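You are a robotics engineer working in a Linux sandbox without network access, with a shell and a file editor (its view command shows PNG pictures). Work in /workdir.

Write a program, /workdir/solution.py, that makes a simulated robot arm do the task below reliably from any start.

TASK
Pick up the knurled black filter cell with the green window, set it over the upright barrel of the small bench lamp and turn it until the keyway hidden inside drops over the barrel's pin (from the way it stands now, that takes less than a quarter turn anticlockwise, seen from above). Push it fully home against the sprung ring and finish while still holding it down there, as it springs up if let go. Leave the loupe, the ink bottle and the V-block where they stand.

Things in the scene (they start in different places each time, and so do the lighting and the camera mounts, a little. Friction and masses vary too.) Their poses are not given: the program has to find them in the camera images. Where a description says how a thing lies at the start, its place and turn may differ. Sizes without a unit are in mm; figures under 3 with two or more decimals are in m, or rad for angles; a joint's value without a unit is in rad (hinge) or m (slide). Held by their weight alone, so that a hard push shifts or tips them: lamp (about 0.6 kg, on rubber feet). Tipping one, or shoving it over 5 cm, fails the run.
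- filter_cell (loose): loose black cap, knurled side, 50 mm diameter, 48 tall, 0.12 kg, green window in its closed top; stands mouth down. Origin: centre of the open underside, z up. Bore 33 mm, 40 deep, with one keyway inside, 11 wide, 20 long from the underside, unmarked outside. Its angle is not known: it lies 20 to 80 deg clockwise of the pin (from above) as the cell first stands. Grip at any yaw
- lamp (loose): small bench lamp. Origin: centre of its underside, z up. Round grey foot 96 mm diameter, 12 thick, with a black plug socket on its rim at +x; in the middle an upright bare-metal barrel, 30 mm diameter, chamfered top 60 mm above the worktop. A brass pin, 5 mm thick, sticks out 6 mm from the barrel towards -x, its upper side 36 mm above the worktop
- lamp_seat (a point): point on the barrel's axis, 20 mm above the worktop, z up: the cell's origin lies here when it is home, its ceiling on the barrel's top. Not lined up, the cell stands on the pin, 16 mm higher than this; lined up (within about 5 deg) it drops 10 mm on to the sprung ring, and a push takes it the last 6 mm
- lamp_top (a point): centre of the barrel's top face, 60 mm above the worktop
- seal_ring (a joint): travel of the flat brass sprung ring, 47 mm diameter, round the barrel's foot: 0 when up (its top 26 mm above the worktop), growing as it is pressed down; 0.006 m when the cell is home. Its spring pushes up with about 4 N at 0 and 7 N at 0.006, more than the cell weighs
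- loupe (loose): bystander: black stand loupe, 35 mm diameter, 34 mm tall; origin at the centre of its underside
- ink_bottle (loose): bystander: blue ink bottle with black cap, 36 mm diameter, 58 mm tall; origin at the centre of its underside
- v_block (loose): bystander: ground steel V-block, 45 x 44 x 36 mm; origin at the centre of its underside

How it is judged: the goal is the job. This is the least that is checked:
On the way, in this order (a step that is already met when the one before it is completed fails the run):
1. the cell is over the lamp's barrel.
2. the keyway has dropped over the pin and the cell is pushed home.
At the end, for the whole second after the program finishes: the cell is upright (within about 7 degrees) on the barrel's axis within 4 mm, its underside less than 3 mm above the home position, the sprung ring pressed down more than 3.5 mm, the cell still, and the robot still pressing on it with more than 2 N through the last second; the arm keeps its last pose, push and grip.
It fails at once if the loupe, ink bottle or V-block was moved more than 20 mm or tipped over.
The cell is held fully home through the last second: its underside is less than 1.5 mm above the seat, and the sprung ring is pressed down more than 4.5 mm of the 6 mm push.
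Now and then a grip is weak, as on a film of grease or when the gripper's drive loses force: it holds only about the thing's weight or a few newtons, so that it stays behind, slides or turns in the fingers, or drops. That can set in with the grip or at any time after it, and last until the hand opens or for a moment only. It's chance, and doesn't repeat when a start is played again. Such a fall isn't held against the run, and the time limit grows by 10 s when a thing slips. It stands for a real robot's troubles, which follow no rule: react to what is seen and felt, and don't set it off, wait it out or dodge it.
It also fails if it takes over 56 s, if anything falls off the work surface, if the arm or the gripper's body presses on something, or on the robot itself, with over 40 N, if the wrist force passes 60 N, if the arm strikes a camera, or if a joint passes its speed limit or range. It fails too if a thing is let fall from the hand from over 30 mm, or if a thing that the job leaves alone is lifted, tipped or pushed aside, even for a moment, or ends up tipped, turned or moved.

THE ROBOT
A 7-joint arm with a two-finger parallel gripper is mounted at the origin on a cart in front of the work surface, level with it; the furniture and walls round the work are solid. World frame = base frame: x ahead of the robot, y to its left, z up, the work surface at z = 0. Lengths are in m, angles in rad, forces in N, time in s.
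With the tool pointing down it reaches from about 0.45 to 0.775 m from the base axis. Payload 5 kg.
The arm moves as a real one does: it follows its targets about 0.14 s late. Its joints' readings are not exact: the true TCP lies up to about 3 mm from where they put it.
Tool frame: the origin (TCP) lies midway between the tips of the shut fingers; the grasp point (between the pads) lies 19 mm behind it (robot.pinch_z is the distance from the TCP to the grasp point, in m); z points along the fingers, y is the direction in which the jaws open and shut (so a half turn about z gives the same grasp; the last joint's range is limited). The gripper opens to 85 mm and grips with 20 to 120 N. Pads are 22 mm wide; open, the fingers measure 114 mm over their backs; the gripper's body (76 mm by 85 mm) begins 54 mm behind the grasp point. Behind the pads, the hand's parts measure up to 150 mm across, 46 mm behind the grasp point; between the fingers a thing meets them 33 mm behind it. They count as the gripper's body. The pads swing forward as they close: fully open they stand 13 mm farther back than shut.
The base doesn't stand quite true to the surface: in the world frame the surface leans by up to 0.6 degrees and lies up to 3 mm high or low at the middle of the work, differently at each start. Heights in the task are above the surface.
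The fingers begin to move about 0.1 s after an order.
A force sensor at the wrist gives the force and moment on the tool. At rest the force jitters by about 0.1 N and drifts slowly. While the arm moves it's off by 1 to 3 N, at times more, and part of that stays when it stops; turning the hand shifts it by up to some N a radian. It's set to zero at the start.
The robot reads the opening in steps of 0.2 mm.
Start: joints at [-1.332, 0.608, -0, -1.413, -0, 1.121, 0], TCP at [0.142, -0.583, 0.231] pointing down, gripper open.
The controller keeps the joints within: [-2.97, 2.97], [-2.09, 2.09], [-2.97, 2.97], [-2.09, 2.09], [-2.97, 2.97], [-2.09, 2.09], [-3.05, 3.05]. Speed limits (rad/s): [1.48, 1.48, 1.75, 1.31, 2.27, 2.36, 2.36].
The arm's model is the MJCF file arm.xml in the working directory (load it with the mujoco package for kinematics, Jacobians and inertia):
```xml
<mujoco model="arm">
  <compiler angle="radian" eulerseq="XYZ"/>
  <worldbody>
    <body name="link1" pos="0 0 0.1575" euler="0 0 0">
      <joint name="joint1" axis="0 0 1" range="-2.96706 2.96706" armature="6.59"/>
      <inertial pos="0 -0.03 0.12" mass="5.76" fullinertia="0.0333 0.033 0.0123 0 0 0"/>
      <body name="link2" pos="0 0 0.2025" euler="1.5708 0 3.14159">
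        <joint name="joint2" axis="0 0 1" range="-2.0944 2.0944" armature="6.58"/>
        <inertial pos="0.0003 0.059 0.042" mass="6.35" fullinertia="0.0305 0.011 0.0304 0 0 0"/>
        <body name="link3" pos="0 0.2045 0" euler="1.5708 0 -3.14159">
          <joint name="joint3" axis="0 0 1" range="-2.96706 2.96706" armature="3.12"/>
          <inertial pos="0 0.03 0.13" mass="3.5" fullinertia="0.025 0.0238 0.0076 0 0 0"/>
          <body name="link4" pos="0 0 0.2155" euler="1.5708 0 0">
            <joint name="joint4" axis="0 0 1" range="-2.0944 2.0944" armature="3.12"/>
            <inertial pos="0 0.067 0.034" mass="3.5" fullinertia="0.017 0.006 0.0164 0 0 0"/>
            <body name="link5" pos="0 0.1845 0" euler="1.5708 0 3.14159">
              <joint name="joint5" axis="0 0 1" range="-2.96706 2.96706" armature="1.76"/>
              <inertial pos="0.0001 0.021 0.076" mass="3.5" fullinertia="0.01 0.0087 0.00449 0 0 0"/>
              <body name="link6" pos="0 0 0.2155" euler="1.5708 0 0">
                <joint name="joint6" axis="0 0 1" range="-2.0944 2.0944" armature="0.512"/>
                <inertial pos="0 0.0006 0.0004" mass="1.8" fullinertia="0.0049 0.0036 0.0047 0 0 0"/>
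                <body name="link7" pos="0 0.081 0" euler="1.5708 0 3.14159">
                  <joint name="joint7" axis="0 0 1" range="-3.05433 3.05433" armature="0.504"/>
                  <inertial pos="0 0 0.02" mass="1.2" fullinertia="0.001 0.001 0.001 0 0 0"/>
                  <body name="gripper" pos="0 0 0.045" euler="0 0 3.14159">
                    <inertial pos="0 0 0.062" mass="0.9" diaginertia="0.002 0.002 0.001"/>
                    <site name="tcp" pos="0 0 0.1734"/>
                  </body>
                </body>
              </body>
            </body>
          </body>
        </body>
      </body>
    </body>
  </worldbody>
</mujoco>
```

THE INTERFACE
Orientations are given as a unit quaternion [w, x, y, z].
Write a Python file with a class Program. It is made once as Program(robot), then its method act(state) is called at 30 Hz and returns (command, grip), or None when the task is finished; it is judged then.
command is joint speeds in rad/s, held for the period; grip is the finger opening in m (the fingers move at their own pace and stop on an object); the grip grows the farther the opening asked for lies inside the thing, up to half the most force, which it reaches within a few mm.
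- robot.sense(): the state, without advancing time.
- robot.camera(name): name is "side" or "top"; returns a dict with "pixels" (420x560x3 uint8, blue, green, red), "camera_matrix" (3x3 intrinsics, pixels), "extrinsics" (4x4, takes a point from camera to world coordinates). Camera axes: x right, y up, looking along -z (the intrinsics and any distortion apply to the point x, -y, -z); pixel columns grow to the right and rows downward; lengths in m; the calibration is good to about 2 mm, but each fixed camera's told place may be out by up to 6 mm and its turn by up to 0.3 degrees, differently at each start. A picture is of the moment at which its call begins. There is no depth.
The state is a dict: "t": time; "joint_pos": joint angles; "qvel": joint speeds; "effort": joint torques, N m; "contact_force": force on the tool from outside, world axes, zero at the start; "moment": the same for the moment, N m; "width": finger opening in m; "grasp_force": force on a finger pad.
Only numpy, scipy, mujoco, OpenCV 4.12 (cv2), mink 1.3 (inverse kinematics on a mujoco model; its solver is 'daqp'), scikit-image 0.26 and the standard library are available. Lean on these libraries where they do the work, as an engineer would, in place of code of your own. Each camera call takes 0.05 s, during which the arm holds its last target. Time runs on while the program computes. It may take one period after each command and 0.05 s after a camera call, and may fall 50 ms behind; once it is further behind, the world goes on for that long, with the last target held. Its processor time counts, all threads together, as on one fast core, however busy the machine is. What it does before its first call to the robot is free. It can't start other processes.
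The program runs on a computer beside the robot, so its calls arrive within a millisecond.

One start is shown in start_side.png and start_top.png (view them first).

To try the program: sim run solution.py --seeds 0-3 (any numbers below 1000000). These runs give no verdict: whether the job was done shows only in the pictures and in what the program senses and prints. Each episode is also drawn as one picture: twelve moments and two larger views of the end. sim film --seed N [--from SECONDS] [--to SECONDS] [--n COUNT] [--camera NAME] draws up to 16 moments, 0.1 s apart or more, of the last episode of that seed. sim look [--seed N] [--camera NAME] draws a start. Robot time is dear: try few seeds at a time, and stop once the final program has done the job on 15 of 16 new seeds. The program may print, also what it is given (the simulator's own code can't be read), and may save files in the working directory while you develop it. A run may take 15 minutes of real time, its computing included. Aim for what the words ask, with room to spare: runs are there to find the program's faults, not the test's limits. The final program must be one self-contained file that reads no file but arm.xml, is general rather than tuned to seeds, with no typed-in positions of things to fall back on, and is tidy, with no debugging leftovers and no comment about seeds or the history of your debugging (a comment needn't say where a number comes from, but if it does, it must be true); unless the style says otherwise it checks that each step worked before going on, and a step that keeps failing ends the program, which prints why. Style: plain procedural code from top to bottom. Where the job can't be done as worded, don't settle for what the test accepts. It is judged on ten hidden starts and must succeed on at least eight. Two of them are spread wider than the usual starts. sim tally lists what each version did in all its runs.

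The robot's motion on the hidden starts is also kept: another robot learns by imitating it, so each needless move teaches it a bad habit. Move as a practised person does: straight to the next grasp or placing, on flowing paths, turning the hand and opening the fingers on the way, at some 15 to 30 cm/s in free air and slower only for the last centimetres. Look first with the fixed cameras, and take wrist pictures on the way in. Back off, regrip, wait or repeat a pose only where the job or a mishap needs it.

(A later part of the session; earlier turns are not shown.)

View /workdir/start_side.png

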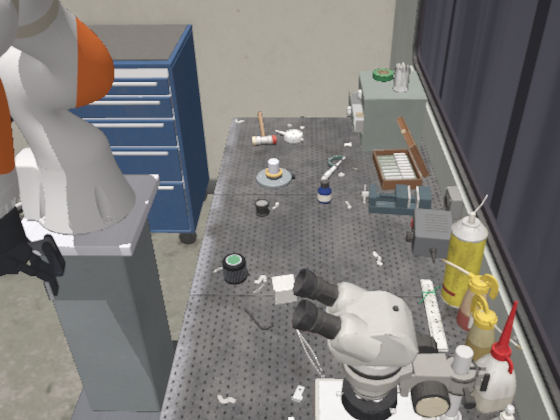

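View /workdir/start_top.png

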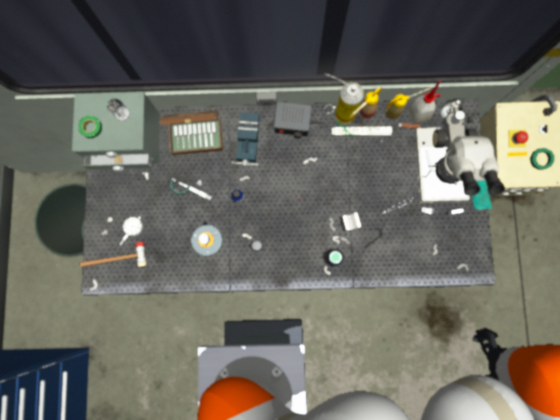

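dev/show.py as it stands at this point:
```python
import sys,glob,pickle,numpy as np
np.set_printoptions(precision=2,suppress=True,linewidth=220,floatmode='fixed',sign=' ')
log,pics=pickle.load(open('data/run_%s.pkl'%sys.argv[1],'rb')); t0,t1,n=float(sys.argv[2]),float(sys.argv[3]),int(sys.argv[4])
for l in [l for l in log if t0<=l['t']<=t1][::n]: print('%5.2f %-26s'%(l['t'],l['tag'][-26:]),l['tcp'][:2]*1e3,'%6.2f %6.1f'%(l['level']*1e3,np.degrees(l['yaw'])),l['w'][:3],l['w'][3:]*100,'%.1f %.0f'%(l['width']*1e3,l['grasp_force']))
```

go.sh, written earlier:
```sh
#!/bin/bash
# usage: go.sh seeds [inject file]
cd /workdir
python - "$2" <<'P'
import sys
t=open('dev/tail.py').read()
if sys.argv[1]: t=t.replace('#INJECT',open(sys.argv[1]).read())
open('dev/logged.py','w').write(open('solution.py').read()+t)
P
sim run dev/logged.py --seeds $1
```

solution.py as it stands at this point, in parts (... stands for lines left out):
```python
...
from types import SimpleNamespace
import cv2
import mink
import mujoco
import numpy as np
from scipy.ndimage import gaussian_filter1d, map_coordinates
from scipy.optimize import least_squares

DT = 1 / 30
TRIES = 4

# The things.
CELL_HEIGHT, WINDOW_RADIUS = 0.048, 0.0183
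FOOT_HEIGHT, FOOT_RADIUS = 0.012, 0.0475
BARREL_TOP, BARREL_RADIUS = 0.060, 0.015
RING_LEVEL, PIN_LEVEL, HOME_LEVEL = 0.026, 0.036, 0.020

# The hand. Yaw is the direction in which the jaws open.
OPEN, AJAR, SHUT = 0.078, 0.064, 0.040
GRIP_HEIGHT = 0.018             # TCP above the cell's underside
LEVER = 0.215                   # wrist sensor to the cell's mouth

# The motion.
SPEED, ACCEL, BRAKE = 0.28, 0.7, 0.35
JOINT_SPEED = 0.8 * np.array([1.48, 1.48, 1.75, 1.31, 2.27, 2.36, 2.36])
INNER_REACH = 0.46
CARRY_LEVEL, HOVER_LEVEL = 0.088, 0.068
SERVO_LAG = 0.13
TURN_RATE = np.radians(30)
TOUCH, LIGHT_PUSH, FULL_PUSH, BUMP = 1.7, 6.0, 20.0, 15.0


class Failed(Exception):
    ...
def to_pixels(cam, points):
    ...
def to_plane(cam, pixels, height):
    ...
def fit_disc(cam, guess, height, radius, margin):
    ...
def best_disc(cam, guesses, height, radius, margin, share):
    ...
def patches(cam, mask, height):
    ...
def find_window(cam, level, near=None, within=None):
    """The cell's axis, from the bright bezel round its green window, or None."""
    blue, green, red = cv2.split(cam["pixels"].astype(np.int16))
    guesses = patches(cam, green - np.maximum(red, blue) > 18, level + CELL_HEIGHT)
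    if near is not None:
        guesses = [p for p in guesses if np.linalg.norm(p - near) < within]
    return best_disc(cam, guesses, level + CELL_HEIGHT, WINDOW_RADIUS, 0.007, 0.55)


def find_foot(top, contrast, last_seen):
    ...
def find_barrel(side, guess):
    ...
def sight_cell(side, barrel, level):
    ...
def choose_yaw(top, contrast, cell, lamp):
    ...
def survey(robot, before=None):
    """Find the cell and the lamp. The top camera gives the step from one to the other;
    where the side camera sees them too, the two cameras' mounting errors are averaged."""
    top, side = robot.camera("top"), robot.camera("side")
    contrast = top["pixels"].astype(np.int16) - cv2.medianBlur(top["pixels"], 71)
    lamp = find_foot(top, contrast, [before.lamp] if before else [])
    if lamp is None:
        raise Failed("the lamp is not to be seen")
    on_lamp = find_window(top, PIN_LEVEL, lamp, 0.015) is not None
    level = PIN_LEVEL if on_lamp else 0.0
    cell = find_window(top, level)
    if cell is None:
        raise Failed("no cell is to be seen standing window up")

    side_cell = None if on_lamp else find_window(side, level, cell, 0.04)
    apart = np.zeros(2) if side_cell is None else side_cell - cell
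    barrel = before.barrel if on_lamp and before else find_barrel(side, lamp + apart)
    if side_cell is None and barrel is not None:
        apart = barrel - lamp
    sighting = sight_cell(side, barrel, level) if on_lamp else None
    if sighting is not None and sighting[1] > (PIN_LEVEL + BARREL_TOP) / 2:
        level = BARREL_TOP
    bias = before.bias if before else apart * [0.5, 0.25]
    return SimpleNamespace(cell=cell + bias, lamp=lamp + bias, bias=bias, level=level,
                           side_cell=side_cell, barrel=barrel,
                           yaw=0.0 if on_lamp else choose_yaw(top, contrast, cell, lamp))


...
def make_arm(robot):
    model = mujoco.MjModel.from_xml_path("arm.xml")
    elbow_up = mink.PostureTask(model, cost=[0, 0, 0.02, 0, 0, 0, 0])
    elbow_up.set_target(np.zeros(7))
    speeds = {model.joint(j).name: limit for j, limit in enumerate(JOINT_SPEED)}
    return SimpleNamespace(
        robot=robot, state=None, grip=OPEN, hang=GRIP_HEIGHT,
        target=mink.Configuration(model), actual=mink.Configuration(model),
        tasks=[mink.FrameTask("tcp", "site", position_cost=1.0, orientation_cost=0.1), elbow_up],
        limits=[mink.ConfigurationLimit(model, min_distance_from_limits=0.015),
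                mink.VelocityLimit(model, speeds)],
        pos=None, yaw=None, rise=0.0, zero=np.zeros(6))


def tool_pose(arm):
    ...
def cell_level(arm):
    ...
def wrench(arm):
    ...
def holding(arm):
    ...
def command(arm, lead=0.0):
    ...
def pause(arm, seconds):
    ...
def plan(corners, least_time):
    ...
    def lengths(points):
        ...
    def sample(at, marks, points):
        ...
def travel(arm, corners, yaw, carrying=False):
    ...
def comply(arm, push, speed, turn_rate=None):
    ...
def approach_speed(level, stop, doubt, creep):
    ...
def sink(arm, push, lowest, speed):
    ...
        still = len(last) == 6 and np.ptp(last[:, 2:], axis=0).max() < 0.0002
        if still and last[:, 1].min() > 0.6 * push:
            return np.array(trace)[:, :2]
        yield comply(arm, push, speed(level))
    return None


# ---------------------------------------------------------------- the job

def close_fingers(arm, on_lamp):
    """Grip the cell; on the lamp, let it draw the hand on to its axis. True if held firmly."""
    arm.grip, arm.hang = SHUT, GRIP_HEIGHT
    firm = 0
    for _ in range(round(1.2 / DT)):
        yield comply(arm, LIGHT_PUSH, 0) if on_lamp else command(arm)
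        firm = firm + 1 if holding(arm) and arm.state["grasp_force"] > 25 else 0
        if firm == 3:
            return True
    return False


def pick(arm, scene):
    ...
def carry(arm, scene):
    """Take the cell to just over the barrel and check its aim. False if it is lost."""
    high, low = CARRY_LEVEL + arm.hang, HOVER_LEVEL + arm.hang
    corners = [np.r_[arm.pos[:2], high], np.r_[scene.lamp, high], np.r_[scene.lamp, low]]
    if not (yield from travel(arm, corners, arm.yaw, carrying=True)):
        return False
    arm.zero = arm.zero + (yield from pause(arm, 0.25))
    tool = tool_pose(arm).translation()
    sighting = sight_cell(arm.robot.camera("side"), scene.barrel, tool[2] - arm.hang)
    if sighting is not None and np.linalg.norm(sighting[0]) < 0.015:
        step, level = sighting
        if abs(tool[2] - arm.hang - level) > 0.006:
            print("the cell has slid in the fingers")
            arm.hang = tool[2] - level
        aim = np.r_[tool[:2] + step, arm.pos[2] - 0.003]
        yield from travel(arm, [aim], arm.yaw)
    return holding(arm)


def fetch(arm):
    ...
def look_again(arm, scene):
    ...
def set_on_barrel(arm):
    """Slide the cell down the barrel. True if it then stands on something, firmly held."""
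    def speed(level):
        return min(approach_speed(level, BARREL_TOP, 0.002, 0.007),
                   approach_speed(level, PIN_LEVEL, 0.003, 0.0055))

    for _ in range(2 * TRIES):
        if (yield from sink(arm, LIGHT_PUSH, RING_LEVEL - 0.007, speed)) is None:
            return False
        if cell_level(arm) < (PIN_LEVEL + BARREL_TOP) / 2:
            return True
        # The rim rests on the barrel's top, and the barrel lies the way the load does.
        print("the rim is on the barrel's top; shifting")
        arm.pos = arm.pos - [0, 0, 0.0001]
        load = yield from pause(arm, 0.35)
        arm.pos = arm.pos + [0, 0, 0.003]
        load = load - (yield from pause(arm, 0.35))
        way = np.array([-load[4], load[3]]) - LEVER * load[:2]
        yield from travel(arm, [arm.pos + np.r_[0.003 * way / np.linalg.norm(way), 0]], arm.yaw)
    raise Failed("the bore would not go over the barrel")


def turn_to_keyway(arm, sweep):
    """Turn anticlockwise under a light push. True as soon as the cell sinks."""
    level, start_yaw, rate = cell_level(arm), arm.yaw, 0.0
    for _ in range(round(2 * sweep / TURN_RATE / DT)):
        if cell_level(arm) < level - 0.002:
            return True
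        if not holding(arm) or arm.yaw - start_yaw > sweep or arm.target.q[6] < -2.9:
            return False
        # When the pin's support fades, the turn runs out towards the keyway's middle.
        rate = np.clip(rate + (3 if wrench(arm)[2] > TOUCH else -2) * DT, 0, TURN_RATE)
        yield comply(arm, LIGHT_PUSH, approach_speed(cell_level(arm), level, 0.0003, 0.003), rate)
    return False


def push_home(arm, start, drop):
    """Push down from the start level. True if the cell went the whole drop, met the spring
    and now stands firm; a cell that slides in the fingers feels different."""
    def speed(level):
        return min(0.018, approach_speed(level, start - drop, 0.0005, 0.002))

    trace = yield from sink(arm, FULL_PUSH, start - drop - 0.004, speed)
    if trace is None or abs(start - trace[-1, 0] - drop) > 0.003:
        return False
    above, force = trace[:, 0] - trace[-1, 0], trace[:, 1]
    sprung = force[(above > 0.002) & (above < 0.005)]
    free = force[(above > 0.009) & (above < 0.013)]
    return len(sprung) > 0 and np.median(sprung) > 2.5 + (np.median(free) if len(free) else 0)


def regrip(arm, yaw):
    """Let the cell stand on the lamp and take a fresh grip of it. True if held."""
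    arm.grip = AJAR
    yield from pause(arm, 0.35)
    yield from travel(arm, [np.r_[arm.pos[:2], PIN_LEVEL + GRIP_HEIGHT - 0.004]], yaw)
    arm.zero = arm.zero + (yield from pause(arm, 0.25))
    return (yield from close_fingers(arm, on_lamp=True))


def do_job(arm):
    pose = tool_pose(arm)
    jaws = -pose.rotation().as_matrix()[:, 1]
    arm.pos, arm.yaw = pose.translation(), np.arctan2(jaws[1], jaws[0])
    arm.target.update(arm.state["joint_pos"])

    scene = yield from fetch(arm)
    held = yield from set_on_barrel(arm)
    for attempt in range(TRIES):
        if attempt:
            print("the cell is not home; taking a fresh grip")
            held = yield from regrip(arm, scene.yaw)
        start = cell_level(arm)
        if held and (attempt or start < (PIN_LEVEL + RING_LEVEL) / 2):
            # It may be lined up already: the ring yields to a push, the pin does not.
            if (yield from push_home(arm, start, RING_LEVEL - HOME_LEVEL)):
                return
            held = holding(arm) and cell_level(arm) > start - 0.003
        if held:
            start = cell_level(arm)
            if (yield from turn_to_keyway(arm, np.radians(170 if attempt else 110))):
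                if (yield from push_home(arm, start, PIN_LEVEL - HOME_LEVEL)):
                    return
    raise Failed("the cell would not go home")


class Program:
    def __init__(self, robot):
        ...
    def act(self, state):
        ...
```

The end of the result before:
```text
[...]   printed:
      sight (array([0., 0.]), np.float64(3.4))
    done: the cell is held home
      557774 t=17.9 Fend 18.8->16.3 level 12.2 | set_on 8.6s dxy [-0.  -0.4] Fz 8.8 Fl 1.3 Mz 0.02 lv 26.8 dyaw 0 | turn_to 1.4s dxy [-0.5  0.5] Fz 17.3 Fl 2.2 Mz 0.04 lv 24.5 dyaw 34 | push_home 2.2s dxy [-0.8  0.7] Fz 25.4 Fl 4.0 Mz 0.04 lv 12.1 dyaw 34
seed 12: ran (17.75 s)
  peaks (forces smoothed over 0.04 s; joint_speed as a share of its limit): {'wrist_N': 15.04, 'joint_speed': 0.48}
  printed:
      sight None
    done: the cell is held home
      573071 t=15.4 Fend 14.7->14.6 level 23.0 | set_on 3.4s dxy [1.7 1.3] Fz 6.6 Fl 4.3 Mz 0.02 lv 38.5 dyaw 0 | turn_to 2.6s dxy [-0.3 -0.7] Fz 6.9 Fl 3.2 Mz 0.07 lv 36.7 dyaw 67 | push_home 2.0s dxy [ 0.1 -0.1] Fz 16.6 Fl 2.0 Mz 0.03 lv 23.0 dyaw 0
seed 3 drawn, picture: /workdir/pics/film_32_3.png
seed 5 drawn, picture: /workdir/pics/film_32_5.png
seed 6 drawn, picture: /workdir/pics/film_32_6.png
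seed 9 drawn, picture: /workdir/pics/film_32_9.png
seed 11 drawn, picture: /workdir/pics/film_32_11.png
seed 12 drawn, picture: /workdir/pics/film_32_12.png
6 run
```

```bash
cd /workdir; python dev/show.py 557774 3 18.2 5; echo; python dev/show.py 564626 9.3 17.8 4
```

```text
 3.00 fetch/pick/close_fingers   [ 489.48 -180.92]   4.06    0.0 [-0.14  0.49 -0.35] [-1.09  0.06  0.37] 77.9 0
 3.17 fetch/pick/close_fingers   [ 489.50 -180.93]   0.42    0.0 [-0.39 -0.19 -0.07] [-1.02  0.03 -1.03] 70.0 0
 3.33 fetch/pick/close_fingers   [ 489.65 -180.99]   0.28    0.0 [-3.53  1.32 25.35] [ 34.59  93.98   0.70] 48.1 58
 3.55 fetch/carry/travel         [ 489.64 -180.98]   0.49    0.0 [-0.61 -0.14  1.10] [-0.66  8.95 -0.27] 47.9 61
 3.72 fetch/carry/travel         [ 489.38 -180.87]   7.91    0.0 [-0.85  0.82 -2.62] [-0.53  0.73 -0.49] 47.9 62
 3.88 fetch/carry/travel         [ 489.43 -180.85]  33.04    0.0 [ 0.93  1.38 -3.37] [-0.21  0.69 -0.36] 47.9 62
 4.05 fetch/carry/travel         [ 487.61 -173.65]  71.58    0.0 [ 0.85 -2.74  2.30] [-21.80  -5.78  -1.09] 47.9 62
 4.22 fetch/carry/travel         [ 477.05 -137.45]  86.37    0.0 [-1.25  0.06 -1.17] [-2.84 -0.20  0.19] 47.9 62
 4.38 fetch/carry/travel         [464.45 -93.52]  87.86    0.0 [ 0.88  0.52 -0.85] [-1.22  1.74 -0.50] 48.6 34
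 4.55 fetch/carry/travel         [455.68 -48.23]  87.99    0.0 [-2.07  1.05 -1.15] [ 1.03 -0.18 -0.23] 48.6 34
 4.72 fetch/carry/travel         [446.43  -5.70]  87.98    0.0 [-0.90  0.52 -1.32] [ 4.29  0.23  0.31] 48.6 34
 4.88 fetch/carry/travel         [ 435.99   27.95]  87.57    0.0 [ 0.24  0.45 -0.24] [ 4.00 -0.42  0.37] 48.6 34
 5.05 fetch/carry/travel         [ 426.27   50.98]  83.28    0.0 [-1.41 -0.22 -0.14] [ 6.71  1.96 -0.03] 48.6 34
 5.22 fetch/carry/travel         [ 419.31   61.30]  74.10    0.0 [-0.60  0.98 -2.13] [ 3.28  2.97  0.81] 48.6 34
 5.38 fetch/carry/pause          [ 416.54   64.12]  68.88    0.0 [-0.49  0.31 -1.18] [ 0.31  2.03 -1.20] 48.6 34
 5.55 fetch/carry/travel         [ 416.16   64.50]  68.06    0.0 [-0.05 -0.02  0.01] [-0.16 -0.60  0.06] 48.6 34
 5.77 set_on_barrel/sink         [ 416.19   64.52]  66.94    0.0 [-0.19 -0.89 -0.11] [-0.35 -0.96  0.09] 48.6 34
 5.93 set_on_barrel/sink         [ 416.20   64.50]  64.05    0.0 [ 0.45 -0.15  0.47] [-1.56 -0.56 -0.63] 48.6 34
 6.10 set_on_barrel/sink         [ 416.15   64.50]  61.51    0.0 [-0.20 -0.17  0.15] [-1.42 -0.32 -0.35] 48.6 34
 6.27 set_on_barrel/sink         [ 416.18   64.50]  60.51    0.0 [-0.02 -0.09 -0.01] [ 0.30  0.54 -0.75] 48.6 34
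 6.43 set_on_barrel/sink         [ 416.18   64.50]  59.38    0.0 [-0.15 -0.07 -0.21] [-0.49 -0.24 -0.29] 48.6 34
 6.60 set_on_barrel/sink         [ 416.18   64.50]  58.21    0.0 [-0.17  0.19  0.10] [-0.26 -0.54 -0.23] 48.6 34
 6.77 set_on_barrel/sink         [ 416.18   64.50]  57.00    0.0 [-0.11  0.17  0.09] [-0.65 -0.40  0.02] 48.6 34
 6.93 set_on_barrel/sink         [ 416.18   64.50]  55.26    0.0 [ 0.41 -0.23  0.44] [-1.44  3.27 -0.10] 48.6 34
 7.10 set_on_barrel/sink         [ 416.16   64.50]  52.66    0.0 [-0.66 -0.25  0.46] [-1.65  6.51  0.27] 48.6 34
 7.27 set_on_barrel/sink         [ 416.17   64.50]  48.83    0.0 [ 0.30  0.46 -0.13] [-2.46  6.32  0.77] 48.6 34
 7.43 set_on_barrel/sink         [ 416.15   64.50]  43.94    0.0 [-0.68 -0.17 -0.33] [-1.06  1.17  0.16] 48.6 34
 7.60 set_on_barrel/sink         [ 416.16   64.50]  41.38    0.0 [-0.25 -0.31  0.01] [-0.88  1.21  0.39] 48.6 34
 7.77 set_on_barrel/sink         [ 416.16   64.50]  39.88    0.0 [-0.04 -0.51  0.27] [-1.07  1.09 -0.62] 48.6 34
 7.93 set_on_barrel/sink         [ 416.16   64.50]  38.84    0.0 [-0.34  0.01 -0.16] [-0.87  1.80 -0.10] 48.6 34
 8.10 set_on_barrel/sink         [ 416.17   64.50]  38.05    0.0 [-0.10 -0.11  0.07] [-0.29  2.45  0.34] 48.6 34
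 8.27 set_on_barrel/sink         [ 416.17   64.50]  37.15    0.0 [ 0.03 -0.36  0.06] [-0.64  1.03  0.22] 48.6 34
 8.43 set_on_barrel/sink         [ 416.17   64.50]  36.24    0.0 [-0.30 -0.37  0.07] [-0.51  0.81 -0.22] 48.6 34
 8.60 set_on_barrel/sink         [ 416.18   64.50]  35.32    0.0 [-0.26 -0.49  0.96] [-2.11  2.83  0.35] 48.6 34
 8.77 set_on_barrel/sink         [ 416.27   64.49]  34.72    0.0 [ 0.16 -0.38  3.27] [-5.50 -2.98 -0.17] 48.6 34
 8.93 set_on_barrel/sink         [ 416.26   64.49]  34.53    0.0 [ 0.17 -0.67  3.51] [-6.85 -0.63 -0.88] 48.6 34
 9.10 set_on_barrel/sink         [ 416.28   64.49]  34.19    0.0 [ 0.29 -0.76  4.18] [-8.57 -1.23 -0.56] 48.6 34
 9.27 set_on_barrel/sink         [ 416.29   64.48]  34.07    0.0 [-0.03 -0.92  4.45] [-9.62  3.08 -0.27] 48.6 34
 9.43 set_on_barrel/sink         [ 416.26   64.45]  33.92    0.0 [ 0.16 -0.45  3.31] [-8.44  0.03 -0.01] 48.6 34
 9.60 set_on_barrel/sink         [ 416.26   64.45]  33.53    0.0 [ 0.19 -0.41  3.89] [-7.37  0.74  0.32] 48.6 34
 9.77 set_on_barrel/sink         [ 416.28   64.44]  33.22    0.0 [ 0.19 -0.55  4.11] [-10.00   0.50   0.60] 48.6 34
 9.93 set_on_barrel/sink         [ 416.25   64.42]  33.24    0.0 [-0.09 -0.32  3.37] [-7.82  1.02  0.44] 48.6 34
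10.10 set_on_barrel/sink         [ 416.27   64.41]  32.85    0.0 [ 0.30 -0.21  4.12] [-8.45 -1.14  1.36] 48.6 34
10.27 set_on_barrel/sink         [ 416.29   64.40]  32.70    0.0 [ 0.38 -0.63  4.90] [-9.75  2.61  0.53] 48.6 34
10.43 set_on_barrel/sink         [ 416.26   64.38]  32.53    0.0 [ 0.12 -0.19  3.49] [-7.49 -1.31  0.47] 48.6 34
10.60 set_on_barrel/sink         [ 416.28   64.37]  32.10    0.0 [ 0.34 -0.60  4.35] [-10.18  -1.74   0.21] 48.6 34
10.77 set_on_barrel/sink         [ 416.28   64.36]  32.14    0.0 [ 0.03 -0.47  4.35] [-8.67  2.97  0.52] 48.6 34
10.93 set_on_barrel/sink         [ 416.26   64.34]  31.78    0.0 [ 0.41 -0.50  3.49] [-7.95  0.16  0.93] 48.6 34
11.10 set_on_barrel/sink         [ 416.27   64.32]  31.38    0.0 [ 0.29 -0.64  4.30] [-9.87 -1.89  1.44] 48.8 34
11.27 set_on_barrel/sink         [ 416.29   64.31]  31.26    0.0 [ 0.37 -0.68  4.42] [-10.92   3.04   1.16] 48.8 34
11.43 set_on_barrel/sink         [ 416.25   64.29]  31.08    0.0 [ 0.14 -0.59  3.44] [-8.84  0.07  0.49] 48.8 34
11.60 set_on_barrel/sink         [ 416.26   64.27]  30.68    0.0 [ 0.46 -0.57  3.89] [-8.33 -1.54  0.56] 48.8 34
11.77 set_on_barrel/sink         [ 416.28   64.27]  30.54    0.0 [ 0.51 -0.54  4.67] [-10.58   4.92   0.48] 48.8 34
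11.93 set_on_barrel/sink         [ 416.24   64.24]  30.36    0.0 [ 0.20 -0.43  3.32] [-6.96  0.18  0.50] 48.8 34
12.10 set_on_barrel/sink         [ 416.26   64.23]  29.93    0.0 [ 0.19 -0.47  4.38] [-8.74 -0.42  0.06] 48.8 34
12.27 set_on_barrel/sink         [ 416.27   64.23]  29.96    0.0 [ 0.19 -0.45  4.52] [-7.76  5.31  1.31] 48.8 34
12.43 set_on_barrel/sink         [ 416.24   64.21]  29.61    0.0 [ 0.35 -0.42  3.50] [-8.27 -0.01  0.86] 48.8 34
12.60 set_on_barrel/sink         [ 416.25   64.19]  29.21    0.0 [ 0.35 -0.69  4.33] [-8.61  0.26  1.45] 48.8 34
12.77 set_on_barrel/sink         [ 416.25   64.19]  29.08    0.0 [ 0.32 -0.68  4.40] [-9.17  6.44  1.48] 48.8 34
12.93 set_on_barrel/sink         [ 416.21   64.17]  28.91    0.0 [ 0.10 -0.43  3.27] [-6.01  3.05  1.08] 48.8 34
13.10 set_on_barrel/sink         [ 416.22   64.16]  28.51    0.0 [ 0.36 -0.49  3.88] [-6.74  1.21  0.97] 48.8 34
13.27 set_on_barrel/sink         [ 416.23   64.16]  28.18    0.0 [ 0.11 -0.59  4.20] [-9.06  3.31  0.94] 48.8 34
13.43 set_on_barrel/sink         [ 416.22   64.15]  28.16    0.0 [ 0.14 -0.41  4.26] [-6.58  6.64  0.45] 48.8 34
13.60 set_on_barrel/sink         [ 416.19   64.13]  27.81    0.0 [-0.13 -0.32  3.41] [-6.12  4.17 -0.14] 48.8 34
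13.77 set_on_barrel/sink         [ 416.20   64.12]  27.41    0.0 [ 0.17 -0.41  4.09] [-7.75  2.53  0.93] 48.8 34
13.93 set_on_barrel/sink         [ 416.20   64.12]  27.29    0.0 [-0.22 -0.31  4.54] [-8.30  8.82  0.52] 48.8 34
14.10 set_on_barrel/sink         [ 416.16   64.11]  27.11    0.0 [-0.11 -0.44  3.13] [-5.60  4.28 -0.10] 48.8 34
14.27 set_on_barrel/sink         [ 416.18   64.09]  26.75    0.0 [-0.20 -0.41  7.23] [-7.89 17.23  0.46] 48.4 61
14.43 push_home/sink             [ 416.17   64.07]  26.67    0.0 [-0.69 -0.72 11.46] [-9.57 28.33  1.32] 48.4 62
14.60 push_home/sink             [ 416.12   64.03]  26.19    0.0 [ 0.21 -0.57 19.32] [-4.49 29.65  1.54] 48.4 62
14.77 turn_to_keyway             [ 416.04   64.03]  26.36    1.9 [ 0.50 -0.03 16.01] [  4.22  13.55   0.58] 48.4 62
14.93 turn_to_keyway             [ 415.99   64.23]  26.46    6.9 [  1.22   2.19  12.50] [45.19  8.75 -3.23] 48.4 62
15.10 turn_to_keyway             [ 415.90   64.41]  26.48   11.9 [ 1.08  1.51  9.52] [29.33  3.65 -3.58] 48.4 61
15.27 turn_to_keyway             [ 415.80   64.49]  26.45   16.9 [-0.32  0.62  6.18] [21.39  3.72 -2.19] 48.4 61
15.43 turn_to_keyway             [ 415.72   64.53]  26.40   21.9 [ 0.06 -0.09  4.25] [ 15.12   3.59   0.01] 48.4 61
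15.60 turn_to_keyway             [ 415.67   64.54]  26.31   26.9 [ 0.50  0.55  3.29] [ 0.09  3.51  0.35] 48.4 61
15.77 turn_to_keyway             [ 415.59   64.46]  25.64   31.7 [ 0.19 -1.37  0.97] [-6.67  2.00  0.63] 48.4 62
15.93 turn_to_keyway             [ 415.58   64.48]  24.89   34.2 [ 0.79 -0.18 -0.13] [ 0.16  0.36 -0.02] 48.4 62
16.10 push_home/sink             [ 415.58   64.49]  23.76   34.3 [ 0.60  0.55  0.06] [ 0.03  0.47  0.60] 48.4 62
16.27 push_home/sink             [ 415.58   64.48]  20.55   34.3 [ 0.74 -0.80 -0.42] [ 0.71  0.44  0.52] 48.4 62
16.43 push_home/sink             [ 415.55   64.52]  18.00   34.3 [-0.53  0.59  4.99] [ 4.81  9.76  0.88] 48.4 62
16.60 push_home/sink             [ 415.55   64.54]  17.53   34.3 [-0.59  0.59  5.43] [ 4.16 16.03 -0.39] 48.4 62
16.77 push_home/sink             [ 415.52   64.56]  16.61   34.3 [-0.74  0.87  6.12] [ 4.76 13.58 -0.89] 48.4 62
16.93 push_home/sink             [ 415.49   64.59]  15.62   34.3 [-0.63  1.05  7.08] [  5.98  12.59   0.11] 48.4 62
17.10 push_home/sink             [ 415.46   64.63]  14.63   34.3 [-1.02  1.01  7.53] [ 9.52 14.20 -0.10] 48.4 63
17.27 push_home/sink             [ 415.42   64.68]  13.64   34.3 [-1.08  1.14  8.21] [ 12.83  14.62   0.28] 48.4 63
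17.43 push_home/sink             [ 415.38   64.74]  12.65   34.3 [-1.18  1.45  8.85] [13.41 13.75 -0.43] 48.4 63
17.60 push_home/sink             [ 415.38   64.77]  12.09   34.3 [-2.38  0.91 20.90] [-5.11 43.43 -2.15] 48.4 64
17.77 push_home/sink             [ 415.29   64.75]  12.26   34.3 [-0.29  1.12 12.75] [ 4.63  2.40  0.24] 48.4 63
17.93 after                      [ 415.34   64.76]  12.14   34.3 [-1.00  0.94 18.79] [-0.27 15.41 -0.91] 48.4 64
18.10 after                      [ 415.31   64.76]  12.18   34.3 [-0.16  1.08 16.45] [ 2.87 -4.31 -1.13] 48.4 64

 9.30 set_on_barrel/sink         [ 415.59  135.80]  36.64  -20.0 [ 0.50  0.23  3.67] [ 8.32 -3.14 -0.82] 48.6 40
 9.43 set_on_barrel/sink         [ 415.63  135.82]  36.48  -20.0 [ 0.71  0.53  4.65] [11.41 -4.25 -1.69] 48.6 41
 9.57 set_on_barrel/sink         [ 415.61  135.83]  36.30  -20.0 [ 0.66  0.38  3.81] [ 8.39 -3.43 -0.32] 48.6 41
 9.70 set_on_barrel/sink         [ 415.64  135.85]  36.29  -20.0 [ 0.51  0.24  4.59] [ 9.53 -0.15 -1.08] 48.6 41
 9.83 turn_to_keyway             [ 415.63  135.86]  36.17  -19.8 [ 0.59  0.24  4.24] [ 8.87 -2.74 -0.71] 48.6 41
 9.97 turn_to_keyway             [ 415.62  135.88]  36.18  -17.1 [-0.05  0.64  4.17] [16.11  4.50 -1.36] 48.6 41
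10.10 turn_to_keyway             [ 415.57  135.92]  36.16  -13.1 [-0.07  0.97  5.37] [13.02 13.18 -1.04] 48.6 40
10.23 turn_to_keyway             [ 415.51  135.94]  36.16   -9.1 [-0.25 -0.12  5.22] [ 8.05 14.00 -1.94] 48.6 40
10.37 turn_to_keyway             [ 415.48  135.96]  36.15   -5.1 [-1.06  0.80  3.98] [ 7.68 12.78 -0.53] 48.6 40
10.50 turn_to_keyway             [ 415.43  135.97]  36.12   -1.1 [-0.66  1.18  4.74] [ 3.47 18.87 -1.00] 48.6 40
10.63 turn_to_keyway             [ 415.32  135.95]  36.09    2.9 [-1.06 -0.93  4.71] [-4.84 25.10 -1.94] 48.6 40
10.77 turn_to_keyway             [ 415.23  135.91]  36.08    6.9 [-1.50 -0.89  3.90] [-9.09 22.05 -1.51] 48.6 40
10.90 turn_to_keyway             [ 415.18  135.86]  35.82   10.9 [-0.64 -1.00  5.11] [-12.02  16.40  -0.62] 48.6 40
11.03 turn_to_keyway             [ 415.15  135.83]  35.83   14.9 [-1.90  0.41  4.69] [-6.39 12.59  0.46] 48.6 40
11.17 turn_to_keyway             [ 415.08  135.80]  35.78   18.9 [ 0.22 -0.41  2.79] [-16.82  15.97   1.16] 48.6 40
11.30 turn_to_keyway             [ 415.02  135.71]  35.21   22.7 [-1.31 -0.75  0.91] [-16.27   7.31   1.33] 48.6 40
11.43 turn_to_keyway             [ 414.98  135.67]  34.49   25.0 [-1.06  0.33  0.42] [-10.12   5.35   1.59] 48.6 40
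11.57 push_home/sink             [ 414.97  135.67]  33.50   25.2 [-1.30 -0.13  0.73] [-10.68   8.17   1.80] 48.6 40
11.70 push_home/sink             [ 414.95  135.63]  30.98   25.2 [-0.35 -0.43  0.29] [-17.88   9.01   1.92] 48.6 40
11.83 push_home/sink             [ 414.91  135.56]  28.34   25.2 [-0.63 -0.94  0.55] [-20.48   7.61   0.04] 48.6 40
11.97 push_home/sink             [ 414.94  135.49]  25.93   25.2 [-1.09 -1.19  3.01] [-22.24   5.93   2.20] 48.6 40
12.10 push_home/sink             [ 414.96  135.46]  25.25   25.2 [-1.26  0.03  4.30] [-14.83  12.91   1.26] 48.6 40
12.23 push_home/sink             [ 414.96  135.44]  24.70   25.2 [-1.01  0.21  4.51] [-12.50   8.84   0.64] 48.6 40
12.37 push_home/sink             [ 414.96  135.43]  23.95   25.2 [-0.59 -0.09  4.95] [-11.01   7.55   2.40] 48.6 40
12.50 push_home/sink             [ 414.95  135.42]  23.16   25.2 [-0.67  0.52  5.04] [-4.67  7.22  0.97] 48.6 40
12.63 push_home/sink             [ 414.95  135.44]  22.36   25.2 [-0.41  0.31  5.10] [-1.70  6.53  1.47] 48.8 40
12.77 push_home/sink             [ 414.95  135.45]  21.58   25.2 [-0.86  0.40  4.87] [-0.80  6.34  1.90] 48.8 40
12.90 push_home/sink             [ 414.94  135.45]  21.05   25.2 [-0.93  0.83  4.69] [-0.62  6.74  1.74] 48.8 40
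13.03 push_home/sink             [ 414.95  135.45]  20.72   25.2 [-0.84  0.68  4.54] [-0.00  6.62  0.45] 48.8 40
13.17 push_home/sink             [ 414.95  135.45]  20.48   25.2 [-0.52  0.83  4.79] [-0.78  7.11  1.50] 48.8 40
13.30 push_home/sink             [ 414.95  135.45]  20.24   25.2 [-0.70  0.54  4.66] [ 0.12  5.73  2.52] 48.8 40
13.43 push_home/sink             [ 414.95  135.45]  19.98   25.2 [-0.94  0.68  4.76] [ 0.47  6.17  1.88] 48.8 40
13.57 push_home/sink             [ 414.95  135.45]  19.72   25.2 [-0.76  0.70  4.90] [ 0.44  6.64  1.93] 48.8 40
13.70 push_home/sink             [ 414.95  135.45]  19.44   25.2 [-0.81  0.59  4.63] [-0.25  6.07  1.67] 48.8 40
13.83 push_home/sink             [ 414.94  135.45]  19.09   25.2 [-0.66  0.48  5.00] [ 0.32  6.32  1.59] 48.8 40
13.97 push_home/sink             [ 414.95  135.45]  18.59   25.2 [-0.78  0.51  4.45] [-0.04  6.69  1.65] 48.8 40
14.10 push_home/sink             [ 414.95  135.45]  17.91   25.2 [-1.09  0.63  4.85] [-0.71  7.02  2.25] 48.8 40
14.23 push_home/sink             [ 414.94  135.45]  17.06   25.2 [-0.86  0.71  5.12] [-0.17  8.26  1.24] 48.6 62
14.37 push_home/sink             [ 414.94  135.45]  16.24   25.2 [-0.85  0.60  5.94] [-0.22  9.24  1.71] 48.6 62
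14.50 regrip/pause               [ 414.92  135.45]  15.72   25.2 [-0.62  0.81  5.47] [ 2.93  7.31  1.74] 48.6 63
14.63 regrip/pause               [ 414.84  135.42]  15.89   25.2 [-0.97  0.76  1.15] [ 1.73  3.80  1.08] 63.8 0
14.77 regrip/travel              [ 414.83  135.42]  15.93   24.2 [-1.03  0.79  1.21] [ 2.45  4.30  0.77] 64.0 0
14.90 regrip/travel              [ 414.82  135.42]  16.22   17.7 [-1.60  0.82  1.23] [ 2.42  3.34  1.38] 64.0 0
15.03 regrip/travel              [ 414.81  135.42]  17.47    7.3 [-1.55 -0.08  2.45] [ 1.44  1.81  1.97] 64.0 0
15.17 regrip/travel              [ 414.81  135.41]  20.25   -4.2 [-0.60  1.42  0.75] [ 0.97  2.79  0.77] 64.0 0
15.30 regrip/travel              [ 414.83  135.42]  23.83  -14.1 [-0.68 -0.39  1.03] [ 0.26  0.30  1.00] 64.0 0
15.43 regrip/travel              [ 414.85  135.41]  26.98  -19.6 [-0.11  0.61  0.06] [ 0.22 -0.44  0.48] 64.0 0
15.57 regrip/travel              [ 414.85  135.41]  29.37  -20.0 [-0.68  0.47  0.49] [ 0.06  0.84  0.81] 64.0 0
15.70 regrip/travel              [ 414.85  135.42]  30.93  -20.0 [-0.10  0.55  1.09] [ 1.19 -0.78 -0.26] 64.0 0
15.83 regrip/pause               [ 414.84  135.41]  31.70  -20.0 [ 0.05 -0.22  0.86] [-0.00  0.01 -0.81] 64.0 0
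15.97 regrip/pause               [ 414.84  135.42]  31.95  -20.0 [ 0.09 -0.01  1.05] [ 0.39 -0.48 -0.45] 64.0 0
16.10 regrip/close_fingers       [ 414.83  135.41]  31.99  -20.0 [-0.07  0.09 -0.14] [ 0.65 -0.26 -0.50] 64.0 0
16.23 regrip/close_fingers       [ 414.83  135.42]  32.00  -20.0 [ 1.30 -1.08  1.46] [-21.45 -51.46  -0.60] 50.9 1
16.37 push_home/sink             [ 414.88  135.40]  32.03  -20.0 [-0.55  0.07  2.76] [  3.50  20.37   0.14] 47.9 62
16.50 push_home/sink             [ 414.88  135.44]  31.31  -20.0 [-0.05  0.25  3.29] [ 3.31  6.04  0.20] 47.9 62
16.63 push_home/sink             [ 414.87  135.44]  30.37  -20.0 [ 0.07 -0.19  3.76] [ 5.40  8.56 -0.21] 47.9 62
16.77 push_home/sink             [ 414.86  135.46]  29.55  -20.0 [ 0.03 -0.19  3.86] [  4.35  10.75   0.18] 47.9 62
16.90 push_home/sink             [ 414.85  135.47]  28.76  -20.0 [-0.03  0.20  5.07] [  5.58  10.70   0.62] 47.9 62
17.03 push_home/sink             [ 414.84  135.48]  27.97  -20.0 [-0.18 -0.50  4.88] [ 3.32  9.13  1.23] 47.9 62
17.17 push_home/sink             [ 414.83  135.48]  27.24  -20.0 [-0.16  0.10  5.31] [ 2.42  8.83 -0.15] 47.9 62
17.30 push_home/sink             [ 414.83  135.49]  26.80  -20.0 [-0.36  0.07  5.91] [ 2.21  9.11 -0.06] 47.9 62
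17.43 push_home/sink             [ 414.83  135.49]  26.51  -20.0 [-0.06  0.11  5.69] [ 1.16  7.37  0.51] 47.9 62
17.57 push_home/sink             [ 414.84  135.49]  26.32  -20.0 [-1.11 -0.34 12.93] [-6.79 35.09 -0.22] 47.9 63
17.70 push_home/sink             [ 414.80  135.49]  26.31  -20.0 [-0.21 -0.27 13.15] [-4.74 16.93  0.31] 47.9 63
```

```bash
cd /workdir; python - <<'E'
s=open('solution.py').read()
def sub(a,b):
    global s
    assert a in s,a
    s=s.replace(a,b)
def rep(a,b,new):
    global s
    i=s.index(a); j=s.index(b,i); s=s[:i]+new+s[j:]
sub("CELL_HEIGHT, WINDOW_RADIUS = 0.048, 0.0183","WINDOW_HEIGHT, WINDOW_RADIUS = 0.0505, 0.0183       # the bezel, as the cameras see it")
s=s.replace("CELL_HEIGHT","WINDOW_HEIGHT")
sub("RING_LEVEL, PIN_LEVEL, HOME_LEVEL = 0.026, 0.036, 0.020\n","PIN_LEVEL, RING_LEVEL, HOME_LEVEL = 0.036, 0.026, 0.020\nPERCHED = (PIN_LEVEL + BARREL_TOP) / 2              # above this, the bore is not over the barrel\n")
s=s.replace("> (PIN_LEVEL + BARREL_TOP) / 2","> PERCHED").replace("< (PIN_LEVEL + BARREL_TOP) / 2","< PERCHED")
sub("CARRY_LEVEL, HOVER_LEVEL = 0.088, 0.068","CARRY_LEVEL, HOVER_LEVEL = 0.092, 0.078")
sub('''        robot=robot, state=None, grip=OPEN, hang=GRIP_HEIGHT,
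''','''        robot=robot, state=None, grip=OPEN,
''')
sub('''        pos=None, yaw=None, rise=0.0, zero=np.zeros(6))''','''        pos=None, yaw=None, rise=0.0,       # the TCP's target, and its upward speed in contact
        zero=np.zeros(6),                   # the wrist sensor's reading when nothing is touched
        hang=GRIP_HEIGHT, doubt=0.004,      # the TCP's height over the cell's level, and its error
        stand=PIN_LEVEL)                    # the level at which the cell last sank freely''')
rep("def sink(","# ---------------------------------------------------------------- the job",'''def sink(arm, push, speed, lowest, give):
    """Lower the cell until it stands firm against the push. Gives the rows (level, force) felt
    on the way, or None if the cell is lost or slides in the fingers: the hand then passes
    the lowest level, or sinks against resistance by more than the give."""
    trace, arm.stand = [], cell_level(arm)
    for _ in range(round(8 / DT)):
        level, force = cell_level(arm), wrench(arm)[2]
        if not holding(arm):
            arm.stand = min(arm.stand, PIN_LEVEL)
            return None
        if force < TOUCH:
            arm.stand = level
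        if level < lowest or level < min(arm.stand, PERCHED) - give:
            return None
        trace.append((level, force, *tool_pose(arm).translation()))
        last = np.array(trace[-6:])
        still = len(last) == 6 and np.ptp(last[:, 2:], axis=0).max() < 0.0002
        if still and last[:, 1].min() > 0.6 * push:
            return np.array(trace)[:, :2]
        yield comply(arm, push, speed(level))
    return None


''')
sub("    arm.grip, arm.hang = SHUT, GRIP_HEIGHT\n","    arm.grip, arm.hang, arm.doubt = SHUT, GRIP_HEIGHT, 0.004\n")
rep("    if sighting is not None and np.linalg.norm(sighting[0])","\n\ndef fetch",'''    aim = scene.lamp
    if sighting is not None and np.linalg.norm(sighting[0]) < 0.015:
        aim, arm.hang, arm.doubt = tool[:2] + sighting[0], tool[2] - sighting[1], 0.0015
    entry = np.r_[aim, BARREL_TOP + 0.003 + arm.doubt + arm.hang]
    return (yield from travel(arm, [entry], arm.yaw, carrying=True))
''')
sub('''        return min(approach_speed(level, BARREL_TOP, 0.002, 0.007),
                   approach_speed(level, PIN_LEVEL, 0.003, 0.0055))
''','''        return min(approach_speed(level, BARREL_TOP, arm.doubt, 0.007),
                   approach_speed(level, PIN_LEVEL, arm.doubt, 0.0055),
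                   0.03 if level > PIN_LEVEL else 0.012)
''')
sub("sink(arm, LIGHT_PUSH, RING_LEVEL - 0.007, speed)","sink(arm, LIGHT_PUSH, speed, HOME_LEVEL, 0.003)")
sub("sink(arm, FULL_PUSH, start - drop - 0.004, speed)","sink(arm, FULL_PUSH, speed, start - drop - 0.003, 0.0085)")
sub("min(0.018, approach","min(0.015, approach")
sub("abs(start - trace[-1, 0] - drop) > 0.003","abs(start - trace[-1, 0] - drop) > 0.0025")
sub('''        if not holding(arm) or arm.yaw - start_yaw > sweep or arm.target.q[6] < -2.9:
            return False
''','''        jammed = abs(wrench(arm)[5]) > 0.18 or arm.target.q[6] < -2.9
        if jammed or not holding(arm) or arm.yaw - start_yaw > sweep:
            return False
''')
rep("def regrip(","def do_job",'''def regrip(arm, scene):
    """Let the cell stand on the lamp and grip it afresh. True if it is held, over the barrel."""
    arm.grip = AJAR
    yield from pause(arm, 0.35)
    sighting = sight_cell(arm.robot.camera("side"), scene.barrel, arm.stand)
    level = max(RING_LEVEL, arm.stand if sighting is None else sighting[1])
    yaw = scene.yaw if arm.yaw - scene.yaw > np.pi / 2 else arm.yaw
    yield from travel(arm, [np.r_[arm.pos[:2], level + GRIP_HEIGHT]], yaw)
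    arm.zero = arm.zero + (yield from pause(arm, 0.25))
    if not (yield from close_fingers(arm, on_lamp=True)):
        arm.stand = min(arm.stand, PIN_LEVEL)
        return False
    return level < PERCHED or (yield from set_on_barrel(arm))


''')
sub("regrip(arm, scene.yaw)","regrip(arm, scene)")
open('solution.py','w').write(s)
E
cat > dev/inj.py <<'E'
TMAX=45
_find=survey
def survey(robot,before=None):
    sc=_find(robot,before); print('  survey',np.round(sc.cell*1e3),np.round(sc.lamp*1e3),sc.level,round(np.degrees(sc.yaw)))
    return sc
_carry=carry
MODE=[None]
def carry(arm,scene):
    MODE.append(scene)
    if MODE[0]=='aim': scene.lamp=scene.lamp+[0.003,0.006]; scene.barrel=None
    return (yield from _carry(arm,scene))
def inject(s,st,tag,out):
    if MODE[0] is None:
        MODE[0]={'555872':'aim','580327':'mid','576918':'behind','547053':'hover','567327':'mid2'}['%06d'%int(s.pics[1][2]['extrinsics'][0,3]*1e6)]; print('MODE',MODE[0])
    m=MODE[0]; a=s.arm
    if 'carry' in tag and 't0' not in s.first:
        d=np.linalg.norm(tool_pose(a).translation()[:2]-MODE[-1].lamp)
        if m=='behind' or (m=='mid' and d<.17) or (m=='mid2' and d<.11) or (m=='hover' and 'pause' in tag): s.first['t0']=st['t']
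    if 't0' in s.first and st['t']<s.first['t0']+(.4 if m=='behind' else .3): return out[0],.052
    return out
E
dev/go.sh 0-4 dev/inj.py
```

```text
seed 0: ran (18.38 s)
  peaks (forces smoothed over 0.04 s; joint_speed as a share of its limit): {'wrist_N': 18.99, 'joint_speed': 0.46}
  printed:
      survey [498.   0.] [474. 116.] 0.0 15
    MODE aim
      sight None
    the rim is on the barrel's top; shifting
    the rim is on the barrel's top; shifting
    done: the cell is held home
      555872 t=16.0 Fend 12.0->13.5 level 21.3 | set_on 8.6s dxy [-3.1 -6.5] Fz 15.7 Fl 4.4 Mz 0.04 lv 27.0 dyaw -0 | push_home 1.4s dxy [-0.   0.1] Fz 15.8 Fl 2.0 Mz 0.01 lv 21.3 dyaw 0
seed 1: ran (11.82 s)
  peaks (forces smoothed over 0.04 s; joint_speed as a share of its limit): {'wrist_N': 14.66, 'joint_speed': 0.5}
  printed:
      survey [555. 226.] [513. -71.] 0.0 0
    MODE mid
    the cell is not in the hand; looking for it
    stopped: no cell is to be seen standing window up
      580327 t=9.4 Fend -0.0->-0.0 level 182.0
seed 2: ran (18.08 s)
  peaks (forces smoothed over 0.04 s; joint_speed as a share of its limit): {'wrist_N': 14.73, 'joint_speed': 0.36}
  printed:
      survey [ 613. -145.] [520. 124.] 0.0 0
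    MODE behind
    the cell is not in the hand; looking for it
      sight (array([-1.1, -0.1]), np.float64(-1.2))
    done: the cell is held home
      576918 t=15.7 Fend 15.8->15.2 level 21.0 | set_on 3.1s dxy [-0.5 -1.7] Fz 7.6 Fl 4.2 Mz 0.02 lv 36.7 dyaw 0 | turn_to 1.5s dxy [-0.3  0.1] Fz 5.8 Fl 1.0 Mz 0.03 lv 34.8 dyaw 37 | push_home 2.1s dxy [-0.   0.1] Fz 16.6 Fl 1.9 Mz 0.02 lv 21.0 dyaw 0
seed 3: ran (18.13 s)
  peaks (forces smoothed over 0.04 s; joint_speed as a share of its limit): {'wrist_N': 18.4, 'joint_speed': 0.5}
  printed:
      survey [489. 120.] [ 400. -149.] 0.0 0
    MODE hover
      sight None
    the cell is not in the hand; looking for it
      sight None
      survey [ 400. -149.] [ 396. -149.] 0.036 0
    done: the cell is held home
      547053 t=15.8 Fend 13.1->13.9 level 19.9 | set_on 0.2s dxy [-0.2 -0. ] Fz 15.9 Fl 5.4 Mz 0.05 lv 36.4 dyaw 0 | turn_to 1.5s dxy [1.5 0.2] Fz 12.5 Fl 5.4 Mz 0.12 lv 34.4 dyaw 41 | push_home 2.2s dxy [0.2 0.5] Fz 17.4 Fl 3.1 Mz 0.02 lv 19.9 dyaw 0
seed 4: ran (11.05 s)
  peaks (forces smoothed over 0.04 s; joint_speed as a share of its limit): {'wrist_N': 19.08, 'joint_speed': 0.41}
  printed:
      survey [ 503. -177.] [496. 100.] 0.0 0
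    MODE mid2
    the cell is not in the hand; looking for it
    stopped: no cell is to be seen standing window up
      567327 t=8.7 Fend 0.2->0.2 level 182.0
seed 0 drawn, picture: /workdir/pics/film_37_0.png
seed 1 drawn, picture: /workdir/pics/film_37_1.png
seed 2 drawn, picture: /workdir/pics/film_37_2.png
seed 3 drawn, picture: /workdir/pics/film_37_3.png
seed 4 drawn, picture: /workdir/pics/film_37_4.png
5 run
```

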